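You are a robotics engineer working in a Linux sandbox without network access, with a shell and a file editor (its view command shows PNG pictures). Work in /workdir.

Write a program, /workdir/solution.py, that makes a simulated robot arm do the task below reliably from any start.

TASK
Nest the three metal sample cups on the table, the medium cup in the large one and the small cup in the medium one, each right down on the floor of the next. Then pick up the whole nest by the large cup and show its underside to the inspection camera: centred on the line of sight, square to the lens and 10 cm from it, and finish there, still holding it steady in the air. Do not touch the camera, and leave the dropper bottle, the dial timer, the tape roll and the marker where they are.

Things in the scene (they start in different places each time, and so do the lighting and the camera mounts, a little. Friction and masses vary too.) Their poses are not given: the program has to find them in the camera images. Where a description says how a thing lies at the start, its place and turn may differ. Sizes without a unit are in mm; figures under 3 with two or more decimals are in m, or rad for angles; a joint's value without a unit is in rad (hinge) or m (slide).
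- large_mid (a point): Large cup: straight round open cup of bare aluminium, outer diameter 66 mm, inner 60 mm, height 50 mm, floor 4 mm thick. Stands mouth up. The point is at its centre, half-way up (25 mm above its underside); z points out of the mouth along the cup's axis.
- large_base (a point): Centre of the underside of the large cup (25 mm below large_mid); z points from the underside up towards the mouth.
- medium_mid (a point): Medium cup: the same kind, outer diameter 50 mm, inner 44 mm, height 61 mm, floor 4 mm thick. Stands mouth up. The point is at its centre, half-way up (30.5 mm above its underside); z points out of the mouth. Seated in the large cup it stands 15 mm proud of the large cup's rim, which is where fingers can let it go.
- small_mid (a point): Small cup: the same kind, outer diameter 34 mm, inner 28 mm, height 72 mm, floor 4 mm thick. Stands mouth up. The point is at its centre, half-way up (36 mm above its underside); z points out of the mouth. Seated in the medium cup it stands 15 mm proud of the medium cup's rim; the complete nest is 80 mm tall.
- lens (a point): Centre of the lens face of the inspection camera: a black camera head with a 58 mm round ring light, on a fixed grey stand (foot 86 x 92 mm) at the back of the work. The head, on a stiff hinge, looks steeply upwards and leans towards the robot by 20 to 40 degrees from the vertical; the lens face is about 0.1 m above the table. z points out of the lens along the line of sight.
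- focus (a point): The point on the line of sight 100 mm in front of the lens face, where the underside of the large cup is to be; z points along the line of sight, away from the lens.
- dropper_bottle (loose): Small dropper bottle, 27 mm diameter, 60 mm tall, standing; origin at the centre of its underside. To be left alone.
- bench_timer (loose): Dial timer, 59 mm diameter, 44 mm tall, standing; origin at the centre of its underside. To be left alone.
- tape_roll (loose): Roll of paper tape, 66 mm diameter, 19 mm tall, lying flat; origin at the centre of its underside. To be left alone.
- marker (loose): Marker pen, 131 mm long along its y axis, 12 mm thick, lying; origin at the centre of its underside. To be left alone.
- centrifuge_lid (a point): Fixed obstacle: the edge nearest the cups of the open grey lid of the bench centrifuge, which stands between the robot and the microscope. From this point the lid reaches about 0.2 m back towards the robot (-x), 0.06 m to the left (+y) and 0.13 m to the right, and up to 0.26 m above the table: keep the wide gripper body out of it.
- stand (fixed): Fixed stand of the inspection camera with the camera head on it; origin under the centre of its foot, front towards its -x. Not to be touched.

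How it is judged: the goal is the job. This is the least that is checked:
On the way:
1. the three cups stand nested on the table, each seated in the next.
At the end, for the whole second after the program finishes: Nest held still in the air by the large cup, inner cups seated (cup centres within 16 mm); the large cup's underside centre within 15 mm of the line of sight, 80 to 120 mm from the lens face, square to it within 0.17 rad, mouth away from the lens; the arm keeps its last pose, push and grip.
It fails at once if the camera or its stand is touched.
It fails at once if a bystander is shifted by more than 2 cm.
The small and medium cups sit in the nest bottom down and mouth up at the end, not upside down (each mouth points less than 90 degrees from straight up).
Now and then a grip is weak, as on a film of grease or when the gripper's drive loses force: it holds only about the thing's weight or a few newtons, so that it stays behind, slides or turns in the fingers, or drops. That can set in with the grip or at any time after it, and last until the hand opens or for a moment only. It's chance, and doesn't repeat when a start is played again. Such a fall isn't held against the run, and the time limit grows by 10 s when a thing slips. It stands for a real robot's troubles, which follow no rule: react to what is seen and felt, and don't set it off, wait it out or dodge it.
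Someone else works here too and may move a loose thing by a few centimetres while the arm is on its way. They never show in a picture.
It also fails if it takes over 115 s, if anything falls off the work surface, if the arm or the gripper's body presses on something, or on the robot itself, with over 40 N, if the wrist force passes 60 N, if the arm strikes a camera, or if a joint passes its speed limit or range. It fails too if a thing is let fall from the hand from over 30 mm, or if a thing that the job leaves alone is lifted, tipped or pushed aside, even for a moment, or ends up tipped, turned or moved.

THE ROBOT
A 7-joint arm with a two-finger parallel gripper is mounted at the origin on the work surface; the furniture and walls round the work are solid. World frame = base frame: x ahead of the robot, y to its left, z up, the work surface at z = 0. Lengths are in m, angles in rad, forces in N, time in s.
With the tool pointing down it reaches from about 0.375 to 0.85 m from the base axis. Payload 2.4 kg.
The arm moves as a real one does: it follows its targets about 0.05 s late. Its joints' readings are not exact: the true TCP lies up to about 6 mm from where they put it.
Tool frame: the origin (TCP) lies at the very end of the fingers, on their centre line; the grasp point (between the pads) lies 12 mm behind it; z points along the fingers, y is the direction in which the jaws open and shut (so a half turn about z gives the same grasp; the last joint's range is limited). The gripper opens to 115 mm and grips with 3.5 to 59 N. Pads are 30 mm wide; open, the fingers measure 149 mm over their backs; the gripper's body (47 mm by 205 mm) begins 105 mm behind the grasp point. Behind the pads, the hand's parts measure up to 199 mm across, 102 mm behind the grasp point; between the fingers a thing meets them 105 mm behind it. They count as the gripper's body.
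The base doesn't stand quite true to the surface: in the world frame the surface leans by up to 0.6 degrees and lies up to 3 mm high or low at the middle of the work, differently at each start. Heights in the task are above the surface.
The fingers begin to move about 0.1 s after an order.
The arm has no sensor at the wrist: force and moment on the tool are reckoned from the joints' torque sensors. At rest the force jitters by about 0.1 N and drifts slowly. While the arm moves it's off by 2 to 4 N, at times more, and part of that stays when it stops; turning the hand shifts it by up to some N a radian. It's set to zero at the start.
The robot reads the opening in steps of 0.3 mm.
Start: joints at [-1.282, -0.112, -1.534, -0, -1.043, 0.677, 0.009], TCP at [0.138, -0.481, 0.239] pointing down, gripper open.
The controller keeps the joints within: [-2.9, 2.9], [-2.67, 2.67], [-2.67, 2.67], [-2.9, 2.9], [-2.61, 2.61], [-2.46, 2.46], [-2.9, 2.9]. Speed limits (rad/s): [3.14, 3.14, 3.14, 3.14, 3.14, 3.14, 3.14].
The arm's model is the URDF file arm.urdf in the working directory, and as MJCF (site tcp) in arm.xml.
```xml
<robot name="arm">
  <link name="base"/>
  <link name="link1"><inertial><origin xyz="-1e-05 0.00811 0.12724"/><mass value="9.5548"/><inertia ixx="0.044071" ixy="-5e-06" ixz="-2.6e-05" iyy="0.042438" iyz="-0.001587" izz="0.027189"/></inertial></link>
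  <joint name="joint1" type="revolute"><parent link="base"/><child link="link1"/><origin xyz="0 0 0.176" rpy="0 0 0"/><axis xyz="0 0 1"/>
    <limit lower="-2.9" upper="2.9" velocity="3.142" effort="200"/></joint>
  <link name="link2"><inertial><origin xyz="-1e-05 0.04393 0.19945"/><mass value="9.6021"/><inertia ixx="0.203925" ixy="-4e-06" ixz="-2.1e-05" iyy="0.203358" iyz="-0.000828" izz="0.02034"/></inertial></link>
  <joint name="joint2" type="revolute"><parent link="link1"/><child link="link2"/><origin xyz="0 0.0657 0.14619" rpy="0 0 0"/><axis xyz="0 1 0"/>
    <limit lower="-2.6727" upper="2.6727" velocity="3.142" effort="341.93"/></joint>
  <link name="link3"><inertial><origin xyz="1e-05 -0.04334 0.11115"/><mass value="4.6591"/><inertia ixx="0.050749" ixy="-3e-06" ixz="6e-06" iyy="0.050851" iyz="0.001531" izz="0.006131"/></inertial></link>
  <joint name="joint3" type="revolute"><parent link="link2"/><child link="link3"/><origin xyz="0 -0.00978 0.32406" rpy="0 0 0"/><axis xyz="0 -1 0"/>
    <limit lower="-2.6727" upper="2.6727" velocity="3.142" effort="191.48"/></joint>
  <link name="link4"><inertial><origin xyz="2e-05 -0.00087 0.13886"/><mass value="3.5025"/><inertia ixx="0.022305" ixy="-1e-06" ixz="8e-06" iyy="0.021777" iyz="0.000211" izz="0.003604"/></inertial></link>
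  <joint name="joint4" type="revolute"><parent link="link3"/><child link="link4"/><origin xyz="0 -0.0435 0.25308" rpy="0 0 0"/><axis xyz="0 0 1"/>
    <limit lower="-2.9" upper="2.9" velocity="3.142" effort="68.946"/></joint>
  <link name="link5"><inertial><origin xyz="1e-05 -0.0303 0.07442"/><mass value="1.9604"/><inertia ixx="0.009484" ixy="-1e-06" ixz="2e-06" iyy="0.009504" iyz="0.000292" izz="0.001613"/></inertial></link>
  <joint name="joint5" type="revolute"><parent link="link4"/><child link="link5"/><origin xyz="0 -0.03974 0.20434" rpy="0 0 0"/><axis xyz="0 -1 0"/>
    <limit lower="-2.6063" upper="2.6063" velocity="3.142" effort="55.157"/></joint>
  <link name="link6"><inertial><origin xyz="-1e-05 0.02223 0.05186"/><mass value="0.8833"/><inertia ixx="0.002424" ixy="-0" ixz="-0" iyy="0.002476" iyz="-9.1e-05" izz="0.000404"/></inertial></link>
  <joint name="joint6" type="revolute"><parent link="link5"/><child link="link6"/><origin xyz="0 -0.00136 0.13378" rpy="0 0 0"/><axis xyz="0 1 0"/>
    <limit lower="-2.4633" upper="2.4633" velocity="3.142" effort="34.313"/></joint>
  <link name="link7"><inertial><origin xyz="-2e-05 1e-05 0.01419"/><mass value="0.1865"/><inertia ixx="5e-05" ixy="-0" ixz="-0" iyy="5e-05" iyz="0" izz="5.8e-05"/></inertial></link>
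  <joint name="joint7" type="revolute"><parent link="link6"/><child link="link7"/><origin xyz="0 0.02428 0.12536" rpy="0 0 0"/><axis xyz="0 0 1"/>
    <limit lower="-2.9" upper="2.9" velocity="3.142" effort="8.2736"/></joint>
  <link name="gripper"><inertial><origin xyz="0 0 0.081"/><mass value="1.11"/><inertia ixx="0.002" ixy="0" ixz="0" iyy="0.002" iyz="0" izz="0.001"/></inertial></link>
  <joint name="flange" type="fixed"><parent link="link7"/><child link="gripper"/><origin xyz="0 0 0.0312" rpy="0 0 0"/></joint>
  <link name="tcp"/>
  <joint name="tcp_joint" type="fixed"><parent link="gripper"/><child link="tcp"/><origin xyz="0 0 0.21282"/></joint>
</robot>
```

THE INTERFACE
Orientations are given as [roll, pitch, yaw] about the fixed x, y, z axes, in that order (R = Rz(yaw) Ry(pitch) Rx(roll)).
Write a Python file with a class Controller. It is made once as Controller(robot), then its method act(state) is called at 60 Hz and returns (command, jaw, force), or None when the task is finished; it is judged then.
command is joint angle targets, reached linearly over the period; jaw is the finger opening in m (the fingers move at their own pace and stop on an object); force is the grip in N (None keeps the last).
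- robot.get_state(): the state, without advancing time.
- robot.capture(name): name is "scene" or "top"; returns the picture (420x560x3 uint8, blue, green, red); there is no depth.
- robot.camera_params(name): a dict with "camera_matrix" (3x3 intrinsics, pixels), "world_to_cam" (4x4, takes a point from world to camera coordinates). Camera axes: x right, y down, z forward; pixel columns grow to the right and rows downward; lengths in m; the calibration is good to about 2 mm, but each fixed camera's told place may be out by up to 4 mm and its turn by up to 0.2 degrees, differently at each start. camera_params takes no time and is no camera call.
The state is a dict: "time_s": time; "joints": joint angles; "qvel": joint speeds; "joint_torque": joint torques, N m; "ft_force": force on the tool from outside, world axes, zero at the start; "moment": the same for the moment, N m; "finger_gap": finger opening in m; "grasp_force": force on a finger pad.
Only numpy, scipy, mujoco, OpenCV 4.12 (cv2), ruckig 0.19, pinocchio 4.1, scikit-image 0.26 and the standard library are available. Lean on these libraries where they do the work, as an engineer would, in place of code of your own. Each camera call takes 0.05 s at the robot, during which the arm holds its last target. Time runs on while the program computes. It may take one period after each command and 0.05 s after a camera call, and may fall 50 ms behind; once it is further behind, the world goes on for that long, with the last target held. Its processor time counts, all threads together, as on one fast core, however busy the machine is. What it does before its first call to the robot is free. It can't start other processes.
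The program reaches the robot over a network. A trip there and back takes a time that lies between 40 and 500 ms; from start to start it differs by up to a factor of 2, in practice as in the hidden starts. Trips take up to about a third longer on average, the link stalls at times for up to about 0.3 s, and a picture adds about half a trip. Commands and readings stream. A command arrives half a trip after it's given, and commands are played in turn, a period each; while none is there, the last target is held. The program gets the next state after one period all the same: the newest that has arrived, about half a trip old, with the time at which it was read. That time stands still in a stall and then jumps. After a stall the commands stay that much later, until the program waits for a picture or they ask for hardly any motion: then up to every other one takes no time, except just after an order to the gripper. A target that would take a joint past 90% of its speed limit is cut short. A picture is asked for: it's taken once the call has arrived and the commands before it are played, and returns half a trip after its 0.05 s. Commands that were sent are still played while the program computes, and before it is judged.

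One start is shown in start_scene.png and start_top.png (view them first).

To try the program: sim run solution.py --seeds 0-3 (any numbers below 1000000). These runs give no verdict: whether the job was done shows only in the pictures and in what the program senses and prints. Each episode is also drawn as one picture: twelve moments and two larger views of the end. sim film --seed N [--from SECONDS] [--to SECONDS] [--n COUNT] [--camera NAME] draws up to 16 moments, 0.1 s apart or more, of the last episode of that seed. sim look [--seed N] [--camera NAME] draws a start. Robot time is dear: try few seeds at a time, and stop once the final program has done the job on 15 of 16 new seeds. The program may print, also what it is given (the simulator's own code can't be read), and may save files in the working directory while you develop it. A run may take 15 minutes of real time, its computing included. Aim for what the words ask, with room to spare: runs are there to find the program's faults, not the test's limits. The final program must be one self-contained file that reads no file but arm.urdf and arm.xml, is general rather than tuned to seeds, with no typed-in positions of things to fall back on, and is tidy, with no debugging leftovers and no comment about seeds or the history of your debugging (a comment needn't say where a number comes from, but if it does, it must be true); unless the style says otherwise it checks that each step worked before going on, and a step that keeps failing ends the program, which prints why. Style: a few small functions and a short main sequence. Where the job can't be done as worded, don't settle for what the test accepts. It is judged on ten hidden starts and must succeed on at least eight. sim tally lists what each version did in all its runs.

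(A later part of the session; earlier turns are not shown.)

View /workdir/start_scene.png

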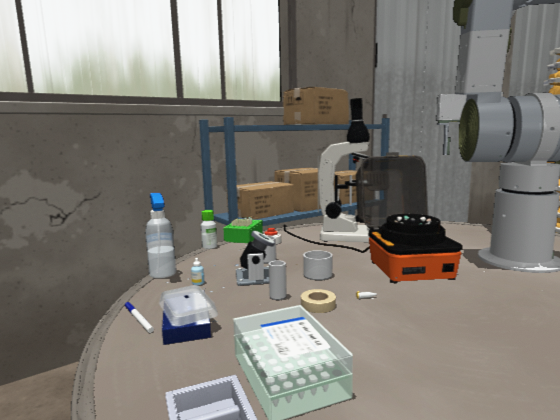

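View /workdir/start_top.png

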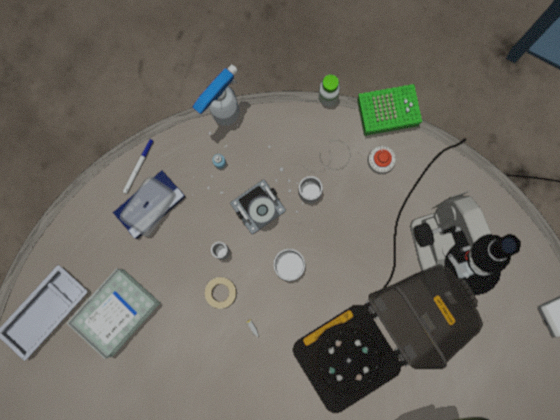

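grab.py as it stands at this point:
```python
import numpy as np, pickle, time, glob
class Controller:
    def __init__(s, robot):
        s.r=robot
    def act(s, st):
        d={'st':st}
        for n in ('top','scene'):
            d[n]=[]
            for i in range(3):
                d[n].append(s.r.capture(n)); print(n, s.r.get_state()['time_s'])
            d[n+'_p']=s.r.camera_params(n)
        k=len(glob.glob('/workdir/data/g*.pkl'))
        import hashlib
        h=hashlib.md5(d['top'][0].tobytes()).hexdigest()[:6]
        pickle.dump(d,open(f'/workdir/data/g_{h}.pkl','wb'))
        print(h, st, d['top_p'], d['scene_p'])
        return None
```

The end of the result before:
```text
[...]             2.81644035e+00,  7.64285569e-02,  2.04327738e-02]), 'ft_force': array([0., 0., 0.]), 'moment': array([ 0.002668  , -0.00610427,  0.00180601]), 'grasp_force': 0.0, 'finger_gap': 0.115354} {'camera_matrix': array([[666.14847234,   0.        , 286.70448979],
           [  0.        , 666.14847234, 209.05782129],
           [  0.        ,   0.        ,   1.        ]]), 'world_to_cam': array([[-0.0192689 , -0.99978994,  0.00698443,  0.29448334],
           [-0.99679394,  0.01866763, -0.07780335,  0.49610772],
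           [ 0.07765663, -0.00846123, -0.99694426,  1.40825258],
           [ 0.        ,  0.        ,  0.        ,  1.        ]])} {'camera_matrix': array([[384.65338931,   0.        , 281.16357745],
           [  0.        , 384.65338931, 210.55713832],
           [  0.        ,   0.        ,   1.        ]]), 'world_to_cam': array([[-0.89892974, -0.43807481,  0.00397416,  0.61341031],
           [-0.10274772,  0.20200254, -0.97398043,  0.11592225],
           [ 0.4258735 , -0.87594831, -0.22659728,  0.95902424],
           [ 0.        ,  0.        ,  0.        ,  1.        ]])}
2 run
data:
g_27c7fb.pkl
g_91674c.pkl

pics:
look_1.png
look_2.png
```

```bash
cd /workdir; sed -i 's/print(h, st.*/print(h)/; s/; print(n, s.r.*//' grab.py; sim run grab.py --seeds 2-15 | grep -v peaks | tr '\n' ' ' | sed 's/seed/\nseed/g'
```

```text

seed 2: ran (3.34 s)   printed:     9337ab 
seed 3: ran (3.07 s)   printed:     98b99a 
seed 4: ran (3.22 s)   printed:     69b389 
seed 5: ran (2.88 s)   printed:     99957a 
seed 6: ran (2.76 s)   printed:     9399f6 
seed 7: ran (2.89 s)   printed:     9f736f 
seed 8: ran (3.69 s)   printed:     ba747e 
seed 9: ran (3.1 s)   printed:     e3f2aa 
seed 10: ran (3.73 s)   printed:     ffa5b2 
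seed 11: ran (3.52 s)   printed:     9c5c18 
seed 12: ran (2.9 s)   printed:     248a39 
seed 13: ran (3.11 s)   printed:     1a546d 
seed 14: ran (2.96 s)   printed:     d83ac2 
seed 15: ran (2.85 s)   printed:     fceded 14 run
```

```bash
cd /workdir; i=0; for h in 27c7fb 91674c 9337ab 98b99a 69b389 99957a 9399f6 9f736f ba747e e3f2aa ffa5b2 9c5c18 248a39 1a546d d83ac2 fceded; do mv data/g_$h.pkl data/s$i.pkl; i=$((i+1)); done
cat > mont.py <<'E'
import pickle,cv2,numpy as np
D=[pickle.load(open(f'data/s{i}.pkl','rb')) for i in range(16)]
for part in (0,1):
  for n,(x0,x1,y0,y1),k in (('top',(170,420,90,340),2),('scene',(170,420,190,330),3)):
    t=[]
    for i in range(8*part,8*part+8):
        im=np.mean(D[i][n],0).astype(np.uint8)[y0:y1,x0:x1]
        im=cv2.resize(im,None,fx=k,fy=k,interpolation=cv2.INTER_CUBIC); cv2.putText(im,str(i),(5,20),0,.7,(0,255,255),2); t.append(im)
    c=4 if n=='top' else 2
    cv2.imwrite(f'pics/m_{n}{part}.png',np.vstack([np.hstack(t[j:j+c]) for j in range(0,8,c)]))
for d in D:
    o=[]
    for n in('top','scene'):
        T=np.linalg.inv(d[n+'_p']['world_to_cam']); o+=[T[:3,3].round(3), np.std(np.array(d[n],float),0).mean().round(2)]
    print(*o, d['st']['joints'].round(3))
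E
python3 mont.py
```

View /workdir/pics/m_top0.png

View /workdir/pics/m_top1.png

View /workdir/pics/m_scene0.png

View /workdir/pics/m_scene1.png

```text
[0.377 0.3   1.445] 1.78 [0.137 1.066 0.328] 0.52 [-1.282e+00 -1.060e-01 -1.534e+00  1.000e-03 -1.046e+00  6.770e-01
  9.000e-03]
[0.391 0.297 1.44 ] 1.77 [0.155 1.085 0.328] 0.52 [-1.282 -0.107 -1.544  0.    -1.045  0.677  0.009]
[0.361 0.28  1.465] 1.72 [0.132 1.063 0.335] 0.51 [-1.282e+00 -1.070e-01 -1.544e+00  1.000e-03 -1.046e+00  6.770e-01
  9.000e-03]
[0.364 0.285 1.458] 1.82 [0.138 1.076 0.332] 0.53 [-1.282 -0.106 -1.534  0.    -1.046  0.677  0.009]
[0.389 0.297 1.441] 1.79 [0.151 1.089 0.349] 0.49 [-1.282 -0.106 -1.534 -0.    -1.046  0.677  0.009]
[0.355 0.283 1.466] 1.85 [0.143 1.091 0.329] 0.51 [-1.282e+00 -1.070e-01 -1.544e+00  1.000e-03 -1.045e+00  6.770e-01
  9.000e-03]
[0.374 0.274 1.469] 1.86 [0.157 1.093 0.353] 0.49 [-1.282 -0.106 -1.534 -0.    -1.046  0.677  0.009]
[0.374 0.295 1.437] 1.95 [0.122 1.07  0.325] 0.51 [-1.282 -0.107 -1.544 -0.    -1.045  0.677  0.009]
[0.358 0.304 1.457] 1.78 [0.122 1.086 0.343] 0.5 [-1.282 -0.107 -1.544  0.    -1.045  0.677  0.009]
[0.361 0.295 1.463] 1.81 [0.137 1.1   0.321] 0.51 [-1.282e+00 -1.070e-01 -1.544e+00  1.000e-03 -1.045e+00  6.770e-01
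  9.000e-03]
[0.377 0.287 1.472] 1.67 [0.126 1.085 0.327] 0.52 [-1.282 -0.106 -1.534 -0.    -1.046  0.677  0.009]
[0.351 0.299 1.433] 1.79 [0.123 1.092 0.336] 0.5 [-1.282e+00 -1.060e-01 -1.534e+00  1.000e-03 -1.046e+00  6.770e-01
  9.000e-03]
[0.35  0.294 1.469] 1.79 [0.151 1.082 0.333] 0.52 [-1.282e+00 -1.060e-01 -1.534e+00  1.000e-03 -1.046e+00  6.770e-01
  9.000e-03]
[0.387 0.277 1.445] 1.75 [0.144 1.083 0.328] 0.52 [-1.282 -0.107 -1.544  0.    -1.045  0.677  0.009]
[0.348 0.295 1.436] 1.75 [0.142 1.083 0.316] 0.52 [-1.282 -0.106 -1.534  0.    -1.046  0.677  0.009]
[0.354 0.269 1.432] 1.72 [0.118 1.078 0.323] 0.5 [-1.282e+00 -1.060e-01 -1.534e+00  1.000e-03 -1.046e+00  6.770e-01
  9.000e-03]
```

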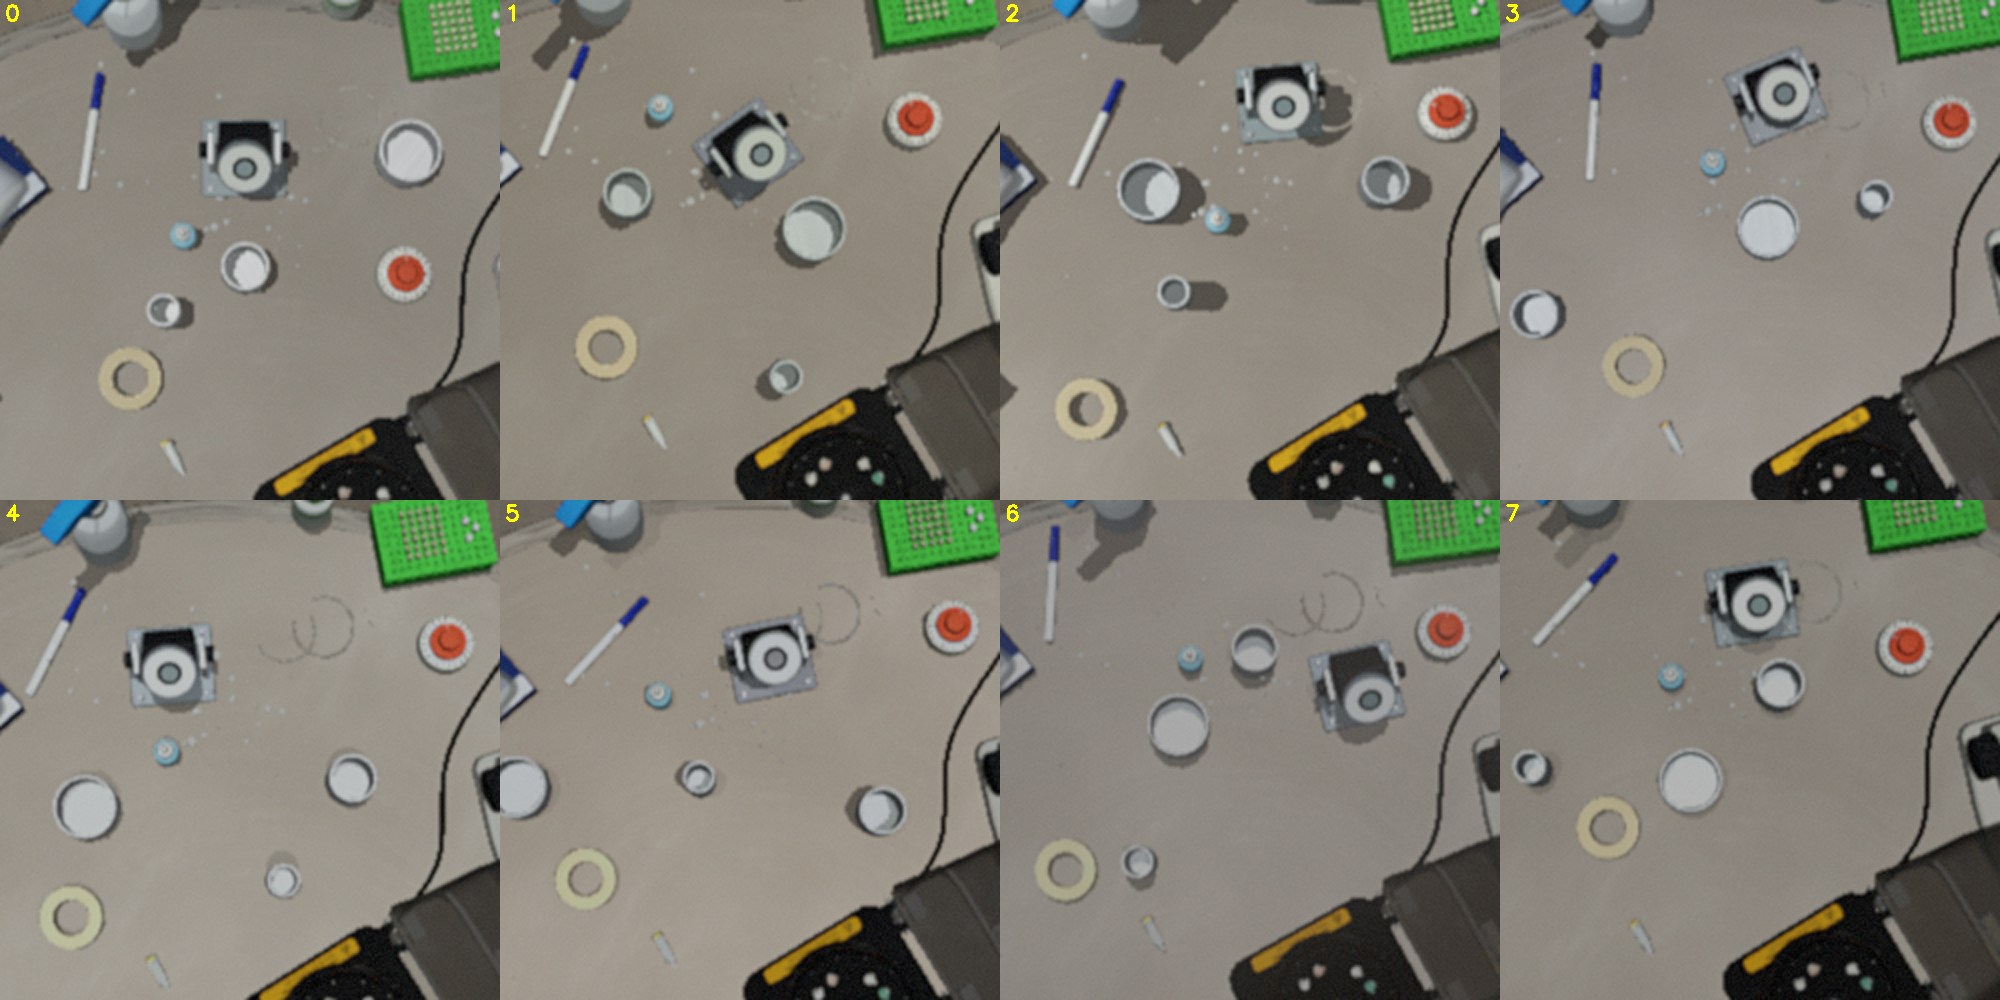

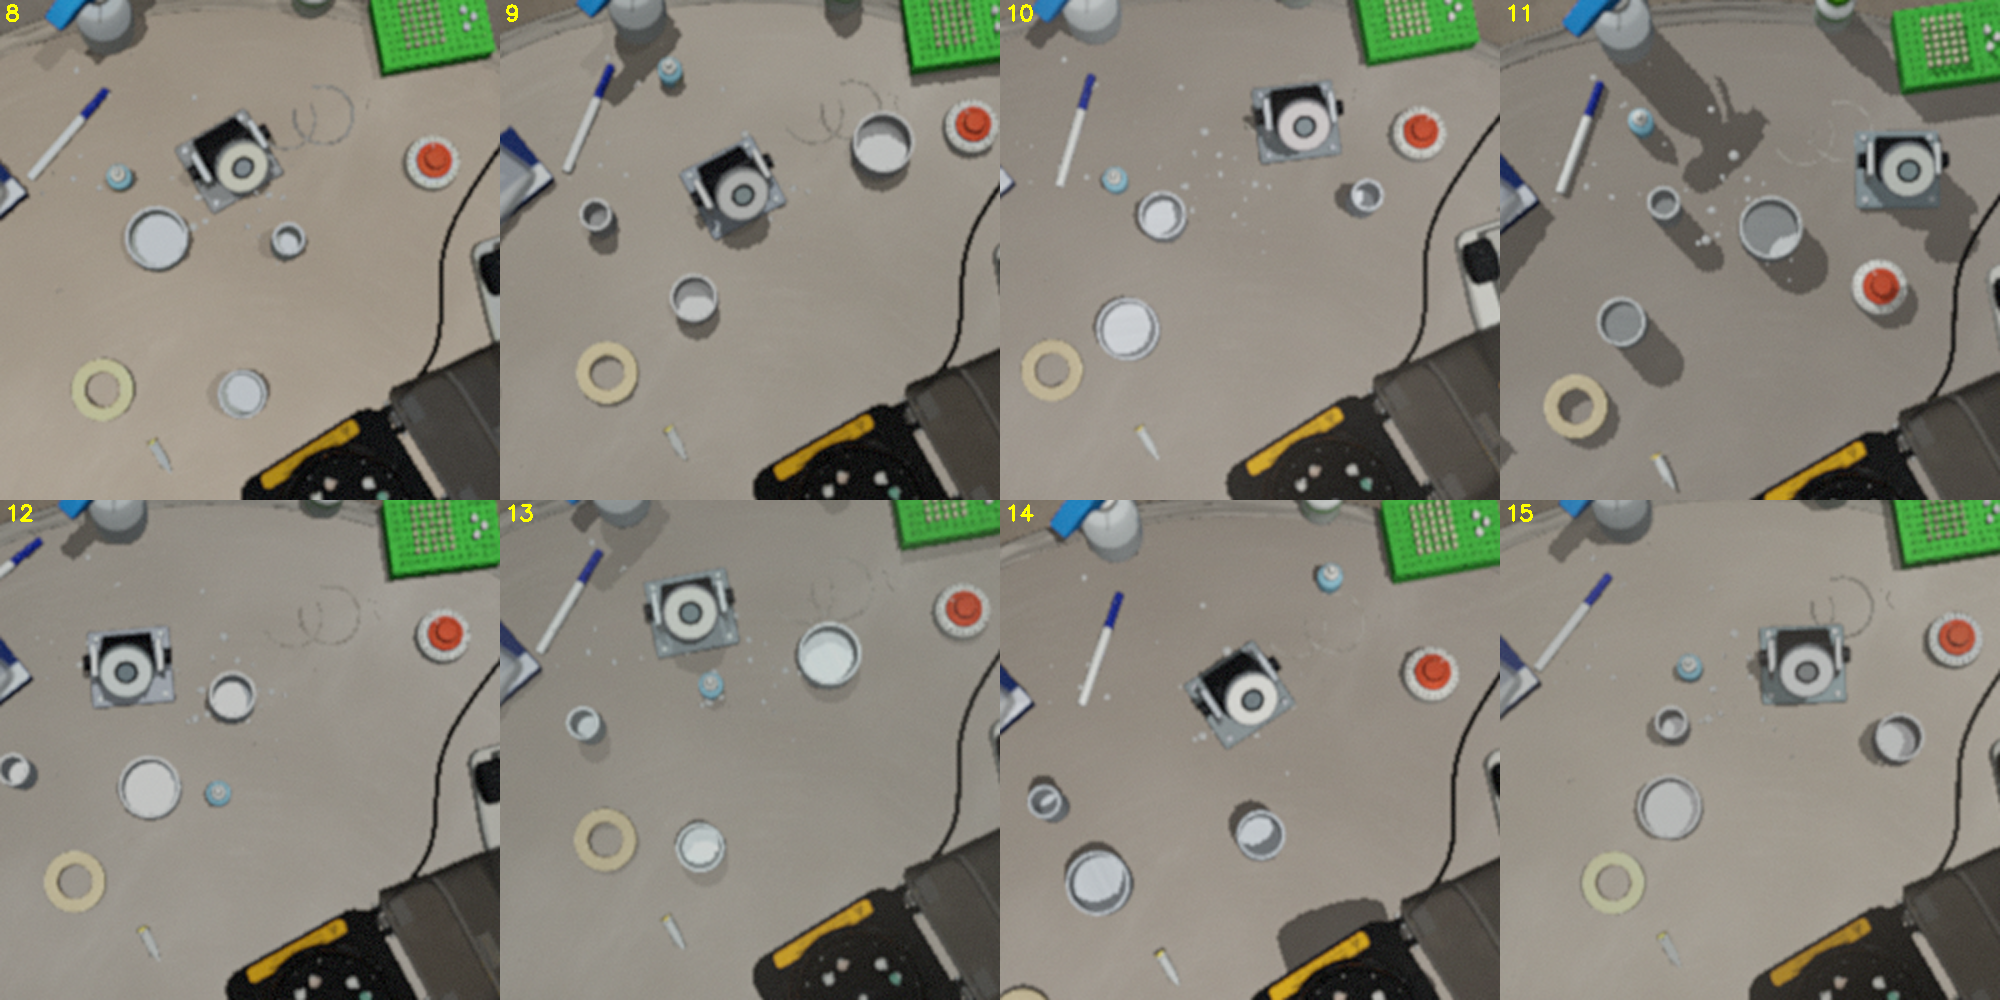

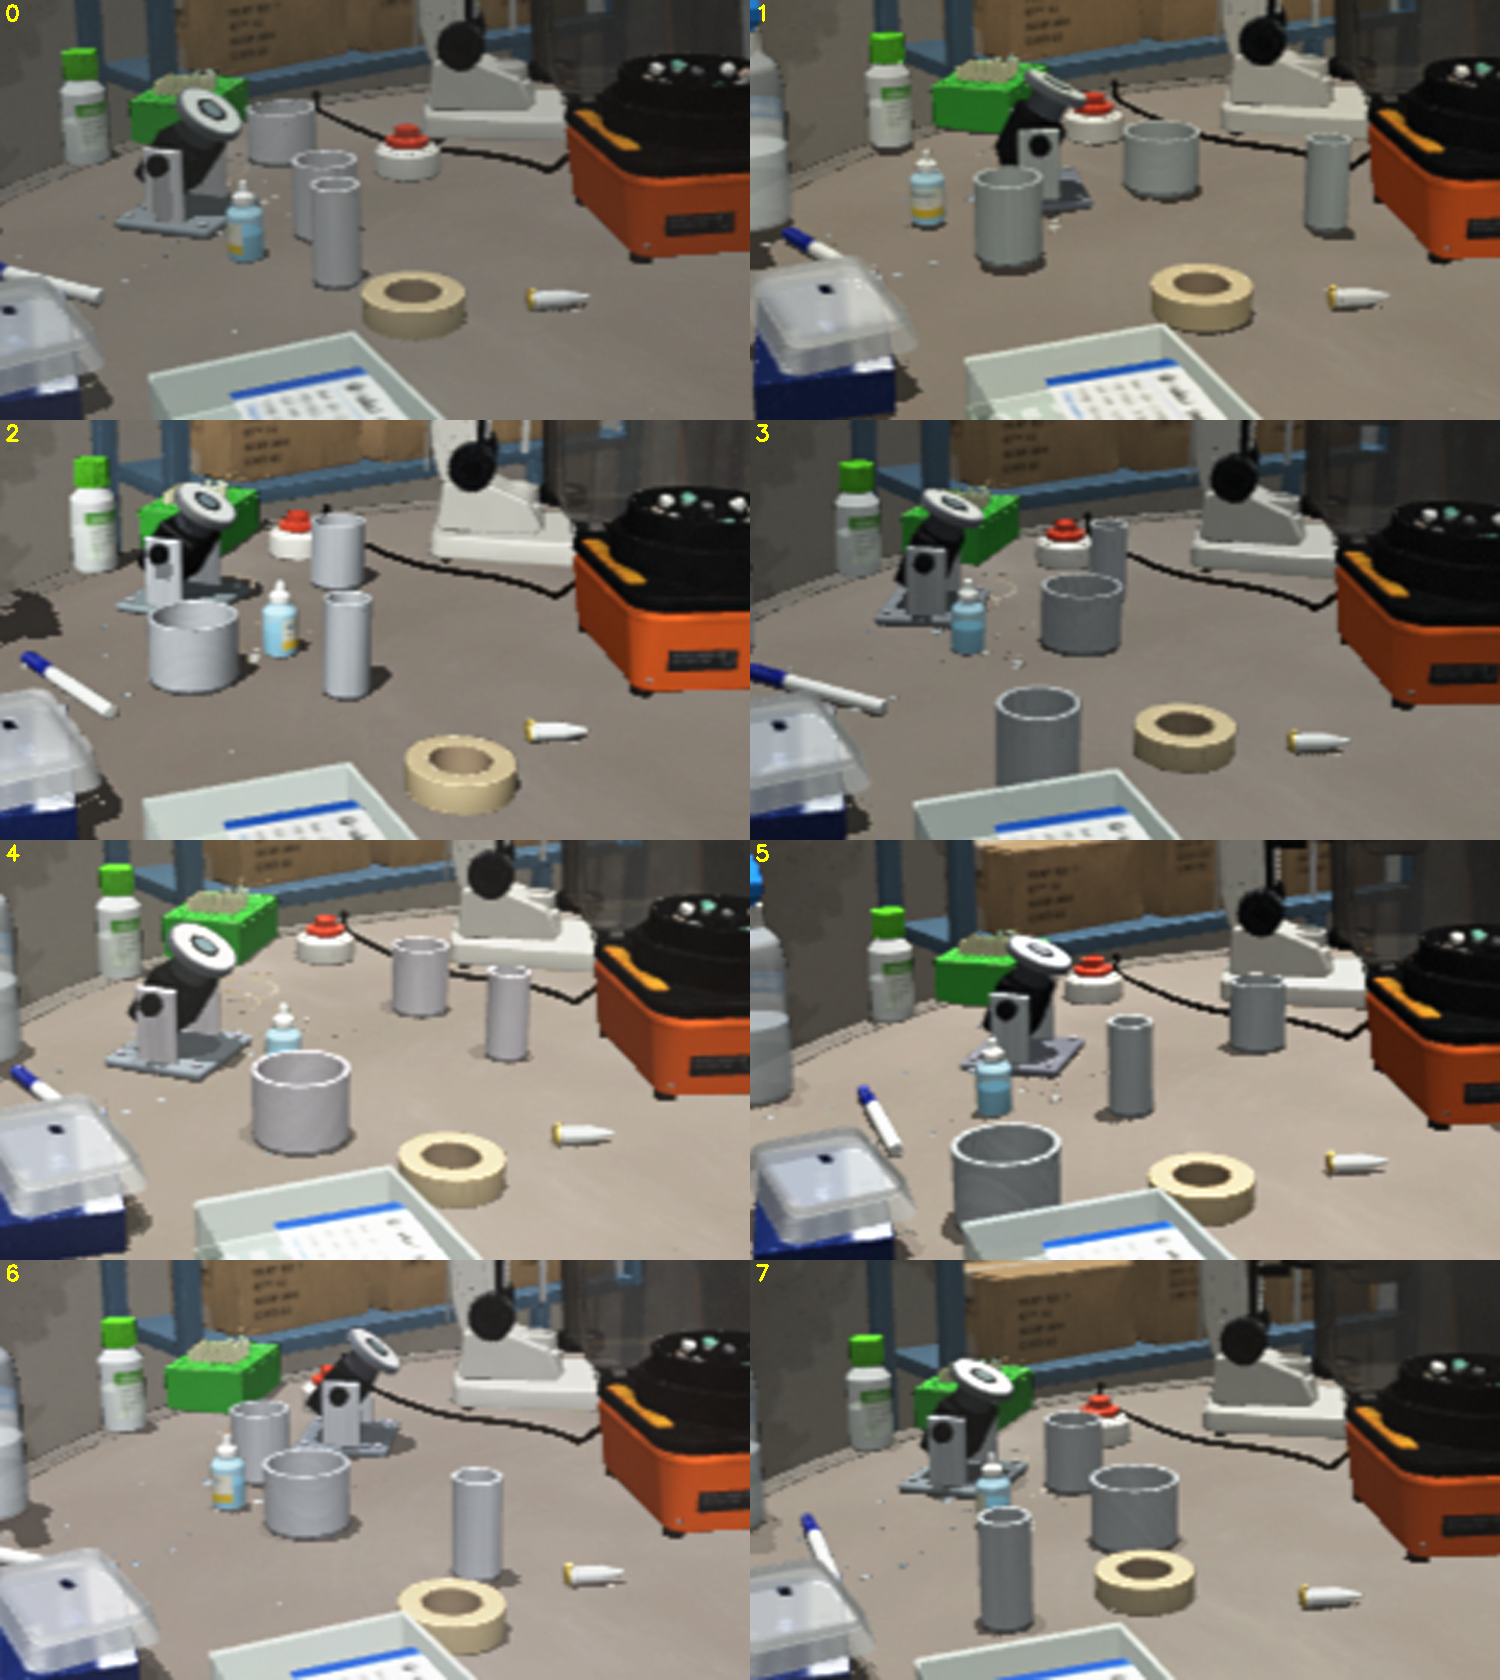

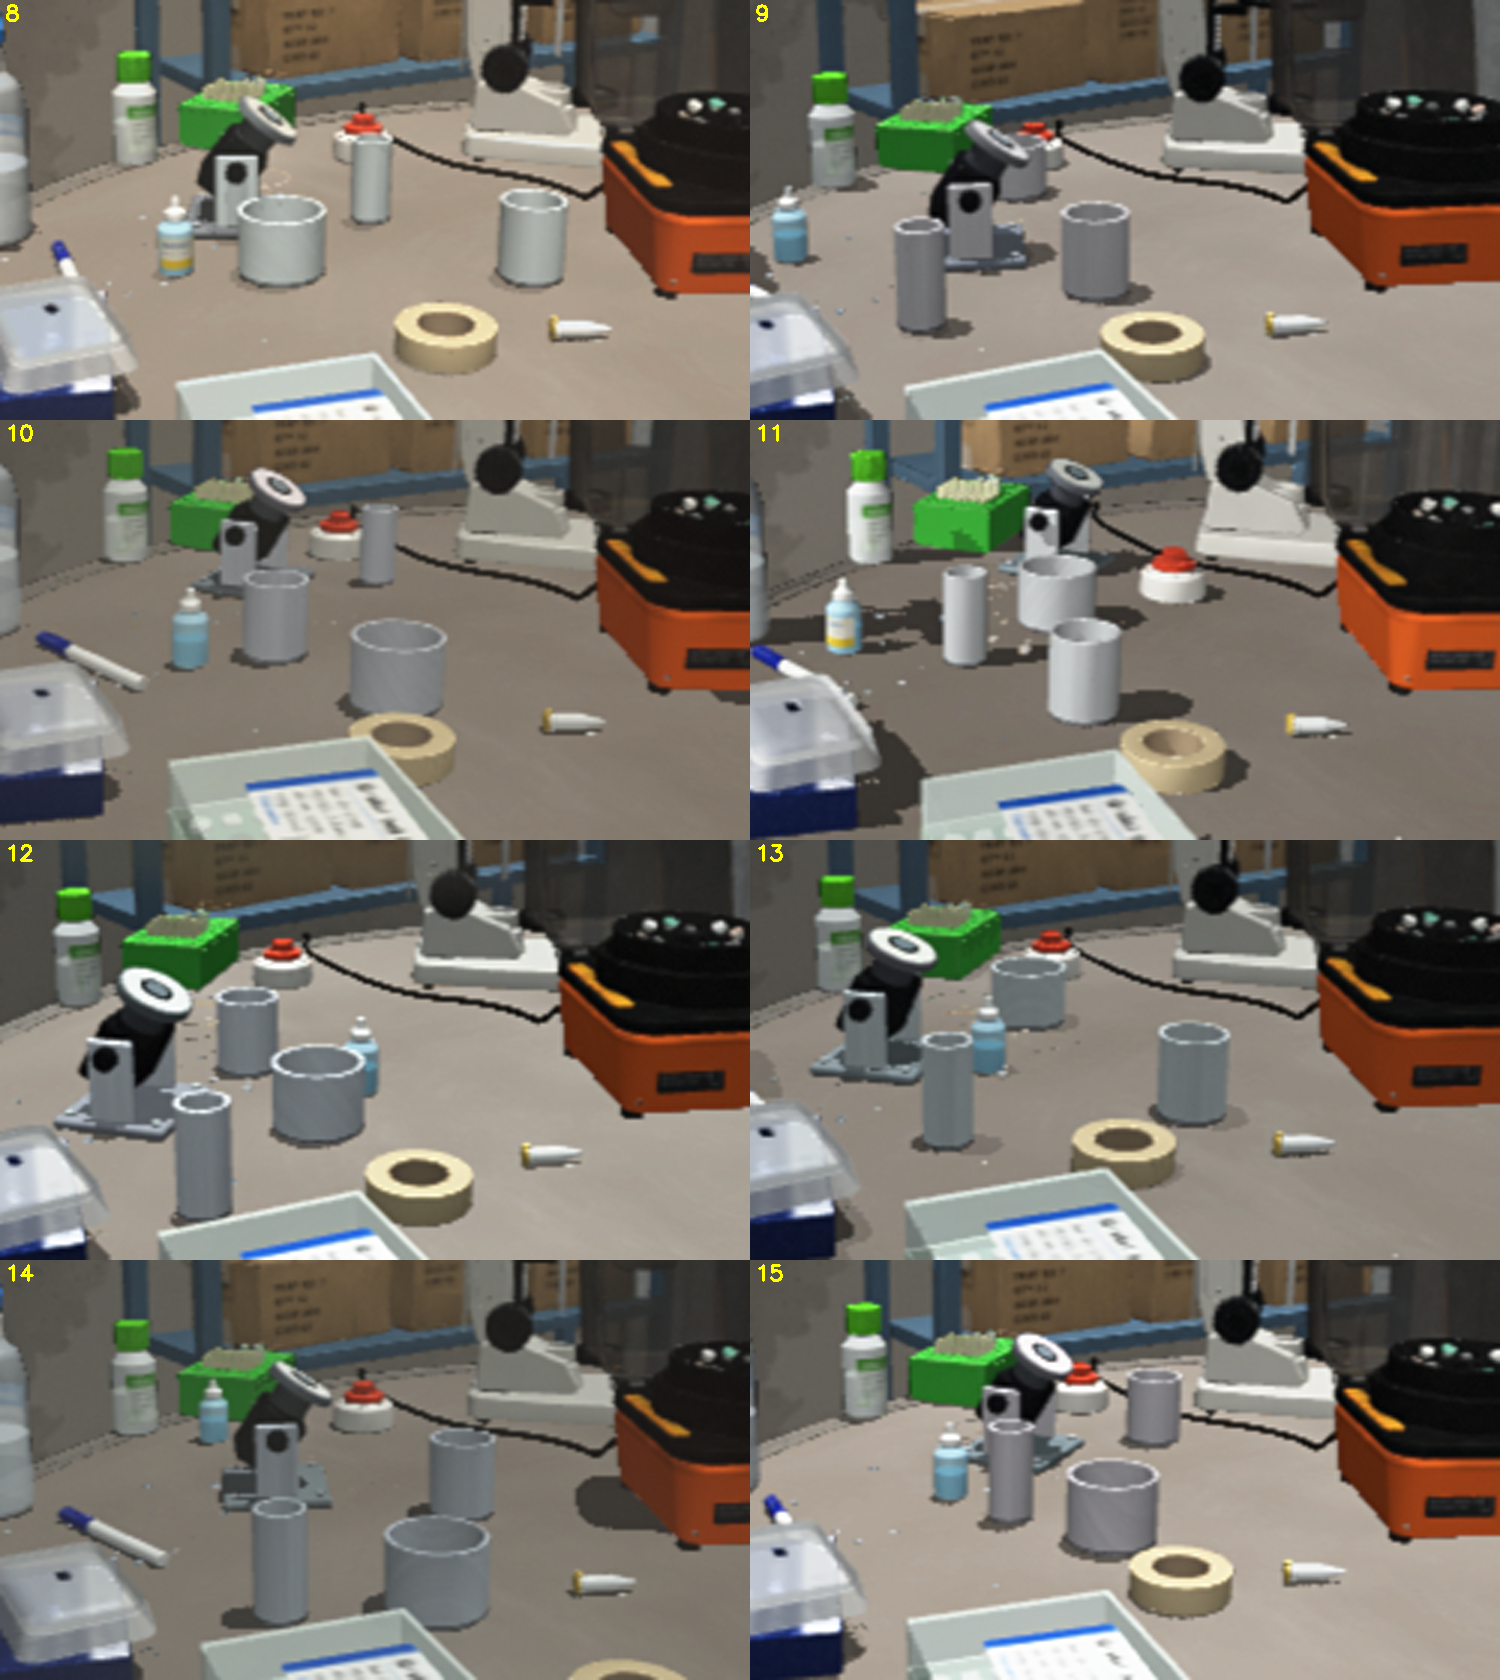

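```bash
cd /workdir; cat > vt.py <<'E'
import pickle,cv2,numpy as np
D=[pickle.load(open(f'data/s{i}.pkl','rb')) for i in range(16)]
def Pm(p): return p['camera_matrix']@p['world_to_cam'][:3]
def rect(im,P,z,x0=.2,x1=.95,y0=-.2,y1=.75,s=.001):
    X,Y=np.meshgrid(np.arange(x1,x0,-s),np.arange(y1,y0,-s),indexing='ij')
    u=np.stack([X,Y,0*X+z,0*X+1],-1)@P.T
    return cv2.remap(im,(u[...,0]/u[...,2]).astype('f4'),(u[...,1]/u[...,2]).astype('f4'),cv2.INTER_CUBIC)
def tri(d,a,b):
    X=cv2.triangulatePoints(Pm(d['top_p']),Pm(d['scene_p']),np.array(a,float),np.array(b,float)).ravel(); return X[:3]/X[3]
E
python3 - <<'E'
from vt import *
t=[]
for i in (0,2,6,14):
    d=D[i]; r=rect(np.mean(d['top'],0).astype('u1'),Pm(d['top_p']),0)
    for k in range(0,10):
        cv2.line(r,(0,50+100*k),(2000,50+100*k),(0,255,255)); cv2.putText(r,f'x{.9-.1*k:.1f}',(0,48+100*k),0,.5,(0,255,255))
        cv2.line(r,(50+100*k,0),(50+100*k,2000),(0,255,255)); cv2.putText(r,f'y{.7-.1*k:.1f}',(52+100*k,12),0,.5,(0,255,255))
    t.append(r)
cv2.imwrite('pics/a.png',np.vstack([np.hstack(t[:2]),np.hstack(t[2:])]))
d=D[0]
cv2.imwrite('pics/b.png',np.hstack([cv2.resize(np.mean(d[n],0).astype('u1'),None,fx=1.8,fy=1.8,interpolation=cv2.INTER_CUBIC) for n in('top','scene')]))
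E
```

View /workdir/pics/a.png

View /workdir/pics/b.png

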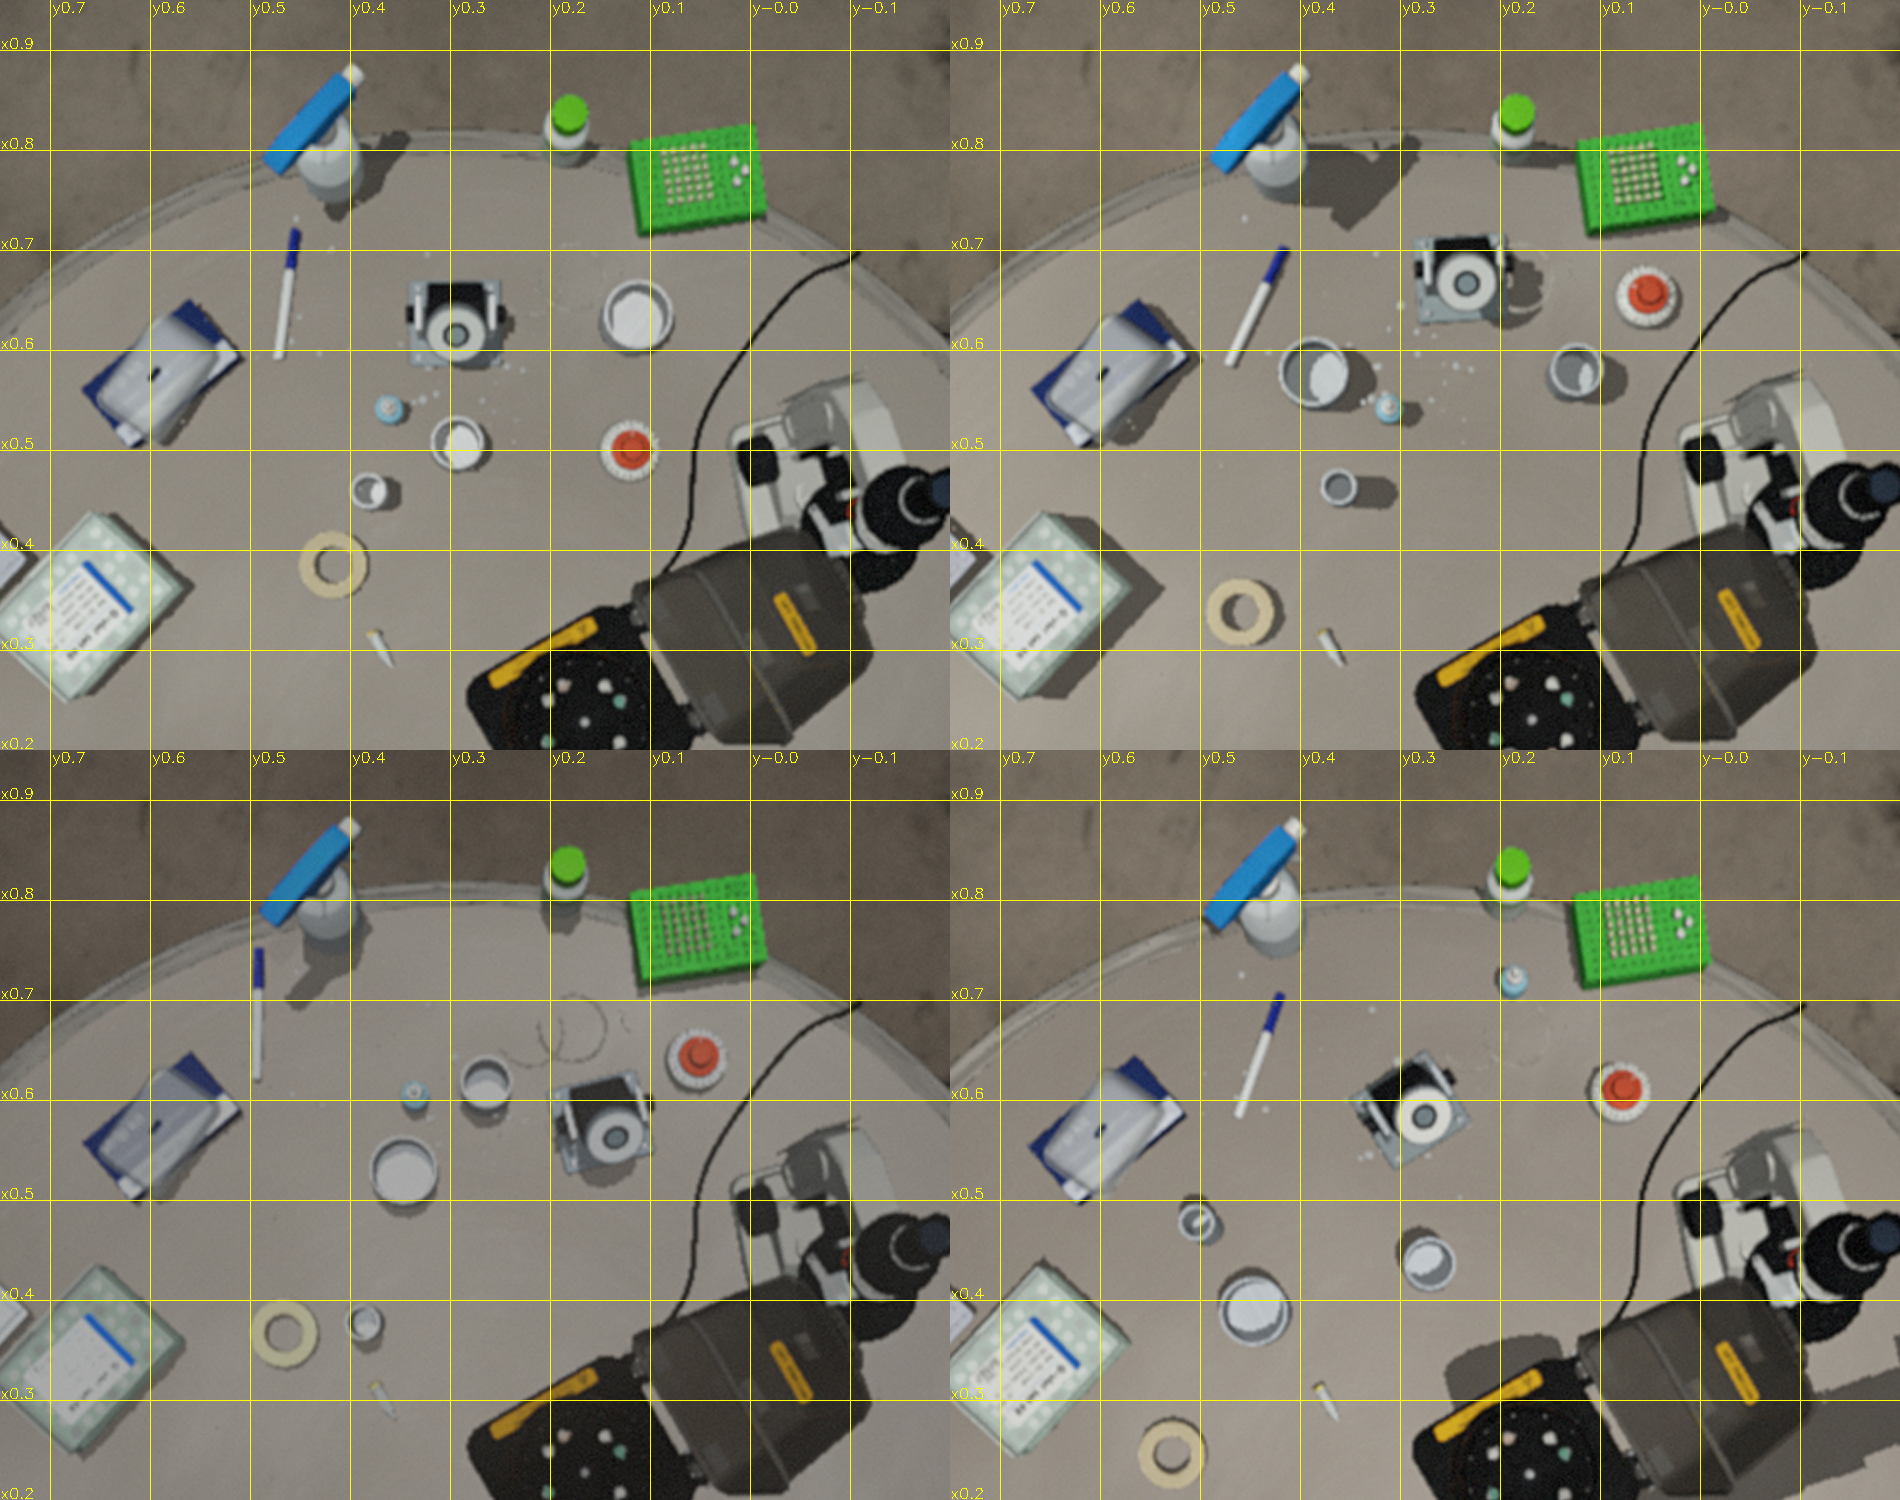

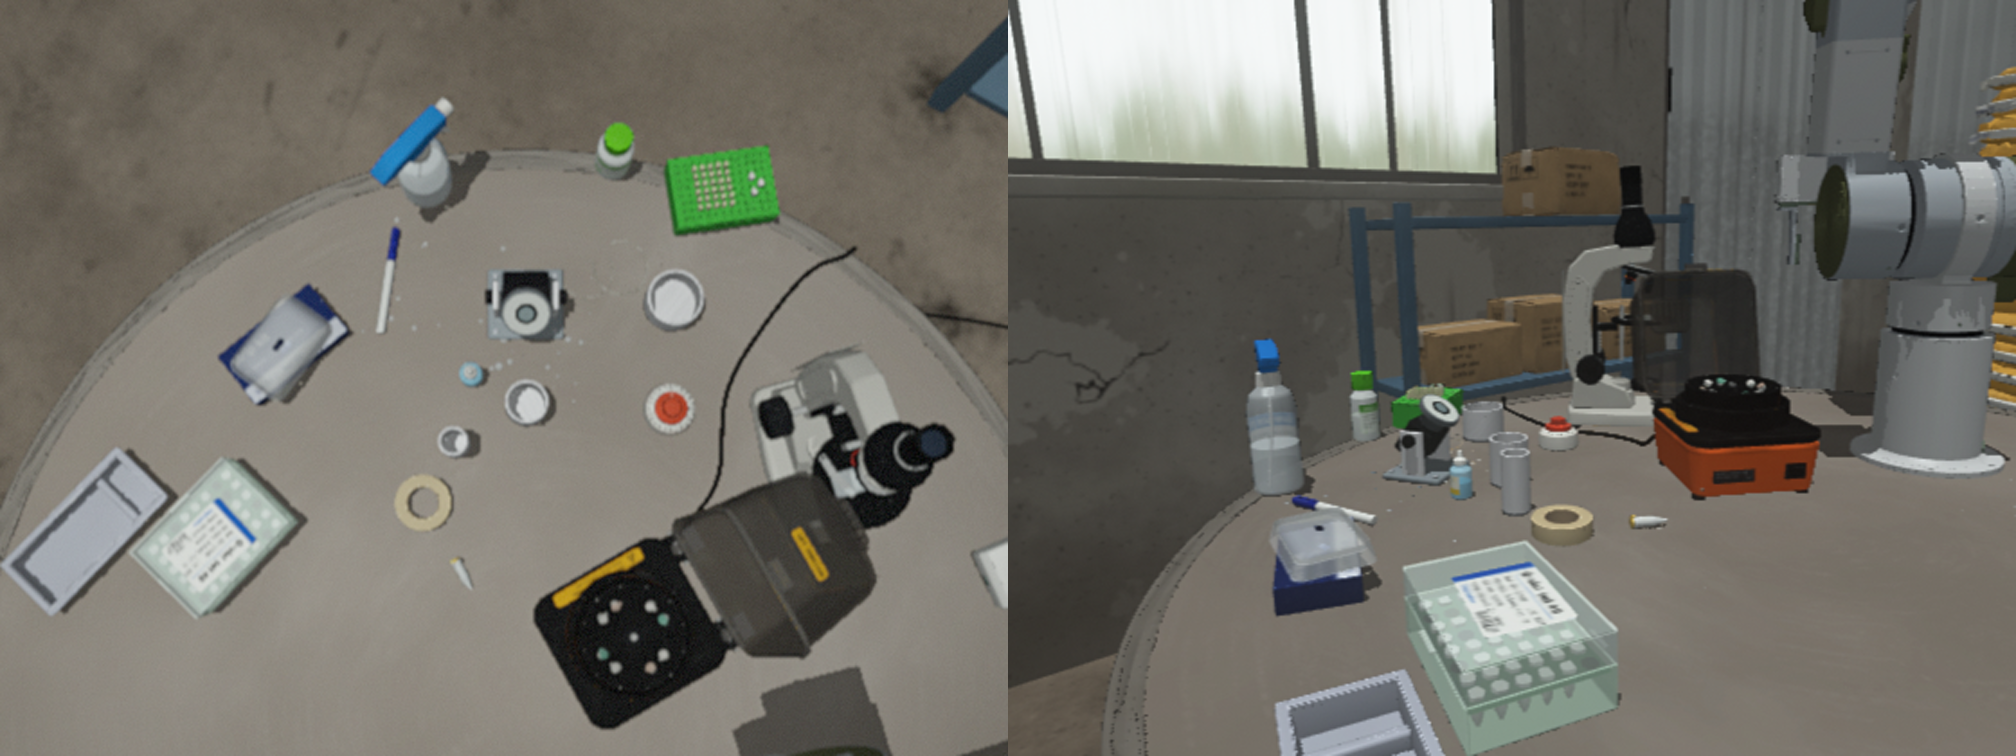

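```bash
cd /workdir; cat > v1.py <<'E'
from vt import *
from scipy import ndimage as ni
d=D[0]
print('microscope',tri(d,(935/1.8,440/1.8),(624/1.8,168/1.8)))
print('spray',tri(d,(410/1.8,145/1.8),(258/1.8,343/1.8)))
print('ring',tri(d,(526/1.8,313/1.8),(433/1.8,408/1.8)))
CUPS={'L':(.033,.05),'M':(.025,.061),'S':(.017,.072)}
out=[]
for i,d in enumerate(D):
    P=Pm(d['top_p']); im=d['top'][0].astype('f4'); g=np.log(im[...,0]+10)
    s=''
    for n,(R,h) in CUPS.items():
        r=rect(g,P,h,.28,.76,.0,.62,.002); m=25
        H,W=r.shape; pad=np.pad(r,m,mode='edge')
        def sh(dx,dy): return cv2.warpAffine(r,np.float32([[1,0,dx],[0,1,dy]]),(W,H),flags=cv2.INTER_LINEAR|cv2.WARP_INVERSE_MAP,borderMode=1)
        sc=0
        for a in np.linspace(0,2*np.pi,24,endpoint=False):
            c,sn=np.cos(a),np.sin(a); f=lambda q: sh(q*c/.002,q*sn/.002)
            rim=f(R-.0015); o=rim-f(R+.0025); n_=rim-f(R-.0055)
            sc=sc+np.clip(o,-.2,.12)+np.clip(n_,-.1,.06)
        sc/=24*.18
        mx=(ni.maximum_filter(sc,9)==sc); idx=np.argwhere(mx); idx=idx[np.argsort(-sc[mx])[:3]]
        s+=n+' '+' '.join(f'({.76-a*.002:.3f},{.62-b*.002:.3f}) {sc[a,b]:.2f}' for a,b in idx)+' | '
    print(i,s)
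E
python3 v1.py
python3 - <<'E'
import mujoco,numpy as np
m=mujoco.MjModel.from_xml_path('/workdir/arm.xml');d=mujoco.MjData(m)
d.qpos[:]=[-1.282, -0.112, -1.534, -0, -1.043, 0.677, 0.009];mujoco.mj_kinematics(m,d);print(d.xpos.round(3),d.site_xpos,d.site_xmat.reshape(3,3).round(3))
E
```

```text
microscope [ 0.43492018 -0.05801878  0.41113079]
spray [0.76440119 0.41883076 0.19421149]
ring [0.59798866 0.29303406 0.09287791]
0 L (0.628,0.118) 0.81 (0.334,0.150) 0.43 (0.590,0.552) 0.34 | M (0.496,0.128) 0.93 (0.504,0.294) 0.83 (0.608,0.294) 0.45 | S (0.456,0.380) 0.89 (0.730,0.066) 0.44 (0.738,0.106) 0.41 | 
1 L (0.510,0.200) 0.69 (0.318,0.100) 0.31 (0.300,0.184) 0.28 | M (0.622,0.094) 0.98 (0.550,0.396) 0.79 (0.586,0.256) 0.50 | S (0.356,0.234) 0.83 (0.724,0.072) 0.48 (0.732,0.046) 0.48 | 
2 L (0.572,0.384) 0.83 (0.662,0.186) 0.32 (0.656,0.266) 0.32 | M (0.574,0.130) 0.94 (0.644,0.062) 0.91 (0.654,0.236) 0.53 | S (0.460,0.358) 1.00 (0.564,0.136) 0.58 (0.756,0.082) 0.46 | 
3 L (0.526,0.258) 0.60 (0.434,0.498) 0.31 (0.754,0.028) 0.31 | M (0.634,0.062) 0.96 (0.434,0.508) 0.70 (0.664,0.240) 0.60 | S (0.552,0.144) 0.66 (0.432,0.496) 0.55 (0.732,0.102) 0.41 | 
4 L (0.474,0.442) 0.69 (0.750,0.022) 0.32 (0.328,0.090) 0.31 | M (0.632,0.056) 0.96 (0.494,0.160) 0.72 (0.468,0.436) 0.54 | S (0.390,0.236) 0.64 (0.488,0.164) 0.57 (0.724,0.058) 0.48 | 
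5 L (0.476,0.526) 0.62 (0.360,0.018) 0.35 (0.304,0.104) 0.30 | M (0.640,0.052) 0.96 (0.444,0.132) 0.79 (0.608,0.244) 0.60 | S (0.482,0.328) 0.84 (0.734,0.068) 0.49 (0.742,0.014) 0.44 | 
6 L (0.528,0.346) 0.63 (0.328,0.088) 0.36 (0.334,0.150) 0.33 | M (0.632,0.062) 0.91 (0.610,0.264) 0.79 (0.514,0.342) 0.43 | S (0.378,0.384) 0.80 (0.600,0.264) 0.48 (0.736,0.036) 0.44 | 
7 L (0.466,0.314) 0.61 (0.322,0.122) 0.35 (0.362,0.016) 0.34 | M (0.602,0.086) 0.97 (0.566,0.218) 0.78 (0.646,0.240) 0.61 | S (0.482,0.480) 0.78 (0.730,0.066) 0.50 (0.558,0.224) 0.49 | 
8 L (0.532,0.366) 0.80 (0.308,0.104) 0.38 (0.340,0.070) 0.31 | M (0.602,0.068) 0.96 (0.362,0.278) 0.63 (0.524,0.360) 0.56 | S (0.524,0.226) 0.84 (0.362,0.278) 0.54 (0.726,0.066) 0.50 | 
9 L (0.632,0.150) 0.72 (0.316,0.108) 0.36 (0.756,0.052) 0.30 | M (0.648,0.056) 0.95 (0.462,0.352) 0.81 (0.570,0.302) 0.43 | S (0.546,0.456) 1.00 (0.730,0.086) 0.48 (0.306,0.126) 0.45 | 
10 L (0.422,0.386) 0.82 (0.648,0.260) 0.30 (0.624,0.074) 0.29 | M (0.624,0.068) 0.96 (0.544,0.346) 0.86 (0.634,0.192) 0.55 | S (0.558,0.128) 0.85 (0.732,0.108) 0.42 (0.756,0.064) 0.41 | 
11 L (0.550,0.258) 0.91 (0.324,0.196) 0.28 (0.622,0.110) 0.27 | M (0.448,0.412) 1.00 (0.486,0.144) 0.93 (0.608,0.114) 0.60 | S (0.572,0.370) 0.99 (0.740,0.060) 0.50 (0.722,0.058) 0.49 | 
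12 L (0.468,0.376) 0.73 (0.562,0.292) 0.40 (0.360,0.020) 0.32 | M (0.640,0.062) 0.94 (0.570,0.288) 0.76 (0.588,0.404) 0.57 | S (0.480,0.520) 0.80 (0.560,0.292) 0.52 (0.734,0.040) 0.47 | 
13 L (0.594,0.196) 0.74 (0.752,0.050) 0.35 (0.282,0.186) 0.34 | M (0.636,0.056) 0.95 (0.392,0.338) 0.75 (0.638,0.342) 0.62 | S (0.524,0.458) 0.81 (0.394,0.336) 0.51 (0.736,0.038) 0.45 | 
14 L (0.386,0.442) 0.84 (0.356,0.038) 0.32 (0.330,0.090) 0.28 | M (0.598,0.088) 0.97 (0.432,0.272) 0.83 (0.576,0.278) 0.46 | S (0.470,0.494) 0.97 (0.726,0.072) 0.43 (0.730,0.112) 0.39 | 
15 L (0.448,0.368) 0.73 (0.754,0.026) 0.30 (0.312,0.078) 0.29 | M (0.620,0.068) 0.95 (0.518,0.126) 0.74 (0.586,0.224) 0.53 | S (0.534,0.366) 0.81 (0.742,0.016) 0.47 (0.732,0.080) 0.46 | 
[[ 0.     0.     0.   ]
 [ 0.     0.     0.176]
 [ 0.063  0.019  0.322]
 [ 0.043  0.051  0.644]
 [ 0.073 -0.202  0.682]
 [ 0.092 -0.407  0.712]
 [ 0.115 -0.487  0.608]
 [ 0.138 -0.48   0.482]
 [ 0.138 -0.48   0.451]] [[ 0.13811353 -0.48031795  0.23834149]] [[-0.276  0.961 -0.   ]
 [ 0.961  0.276  0.   ]
 [ 0.    -0.    -1.   ]]
```

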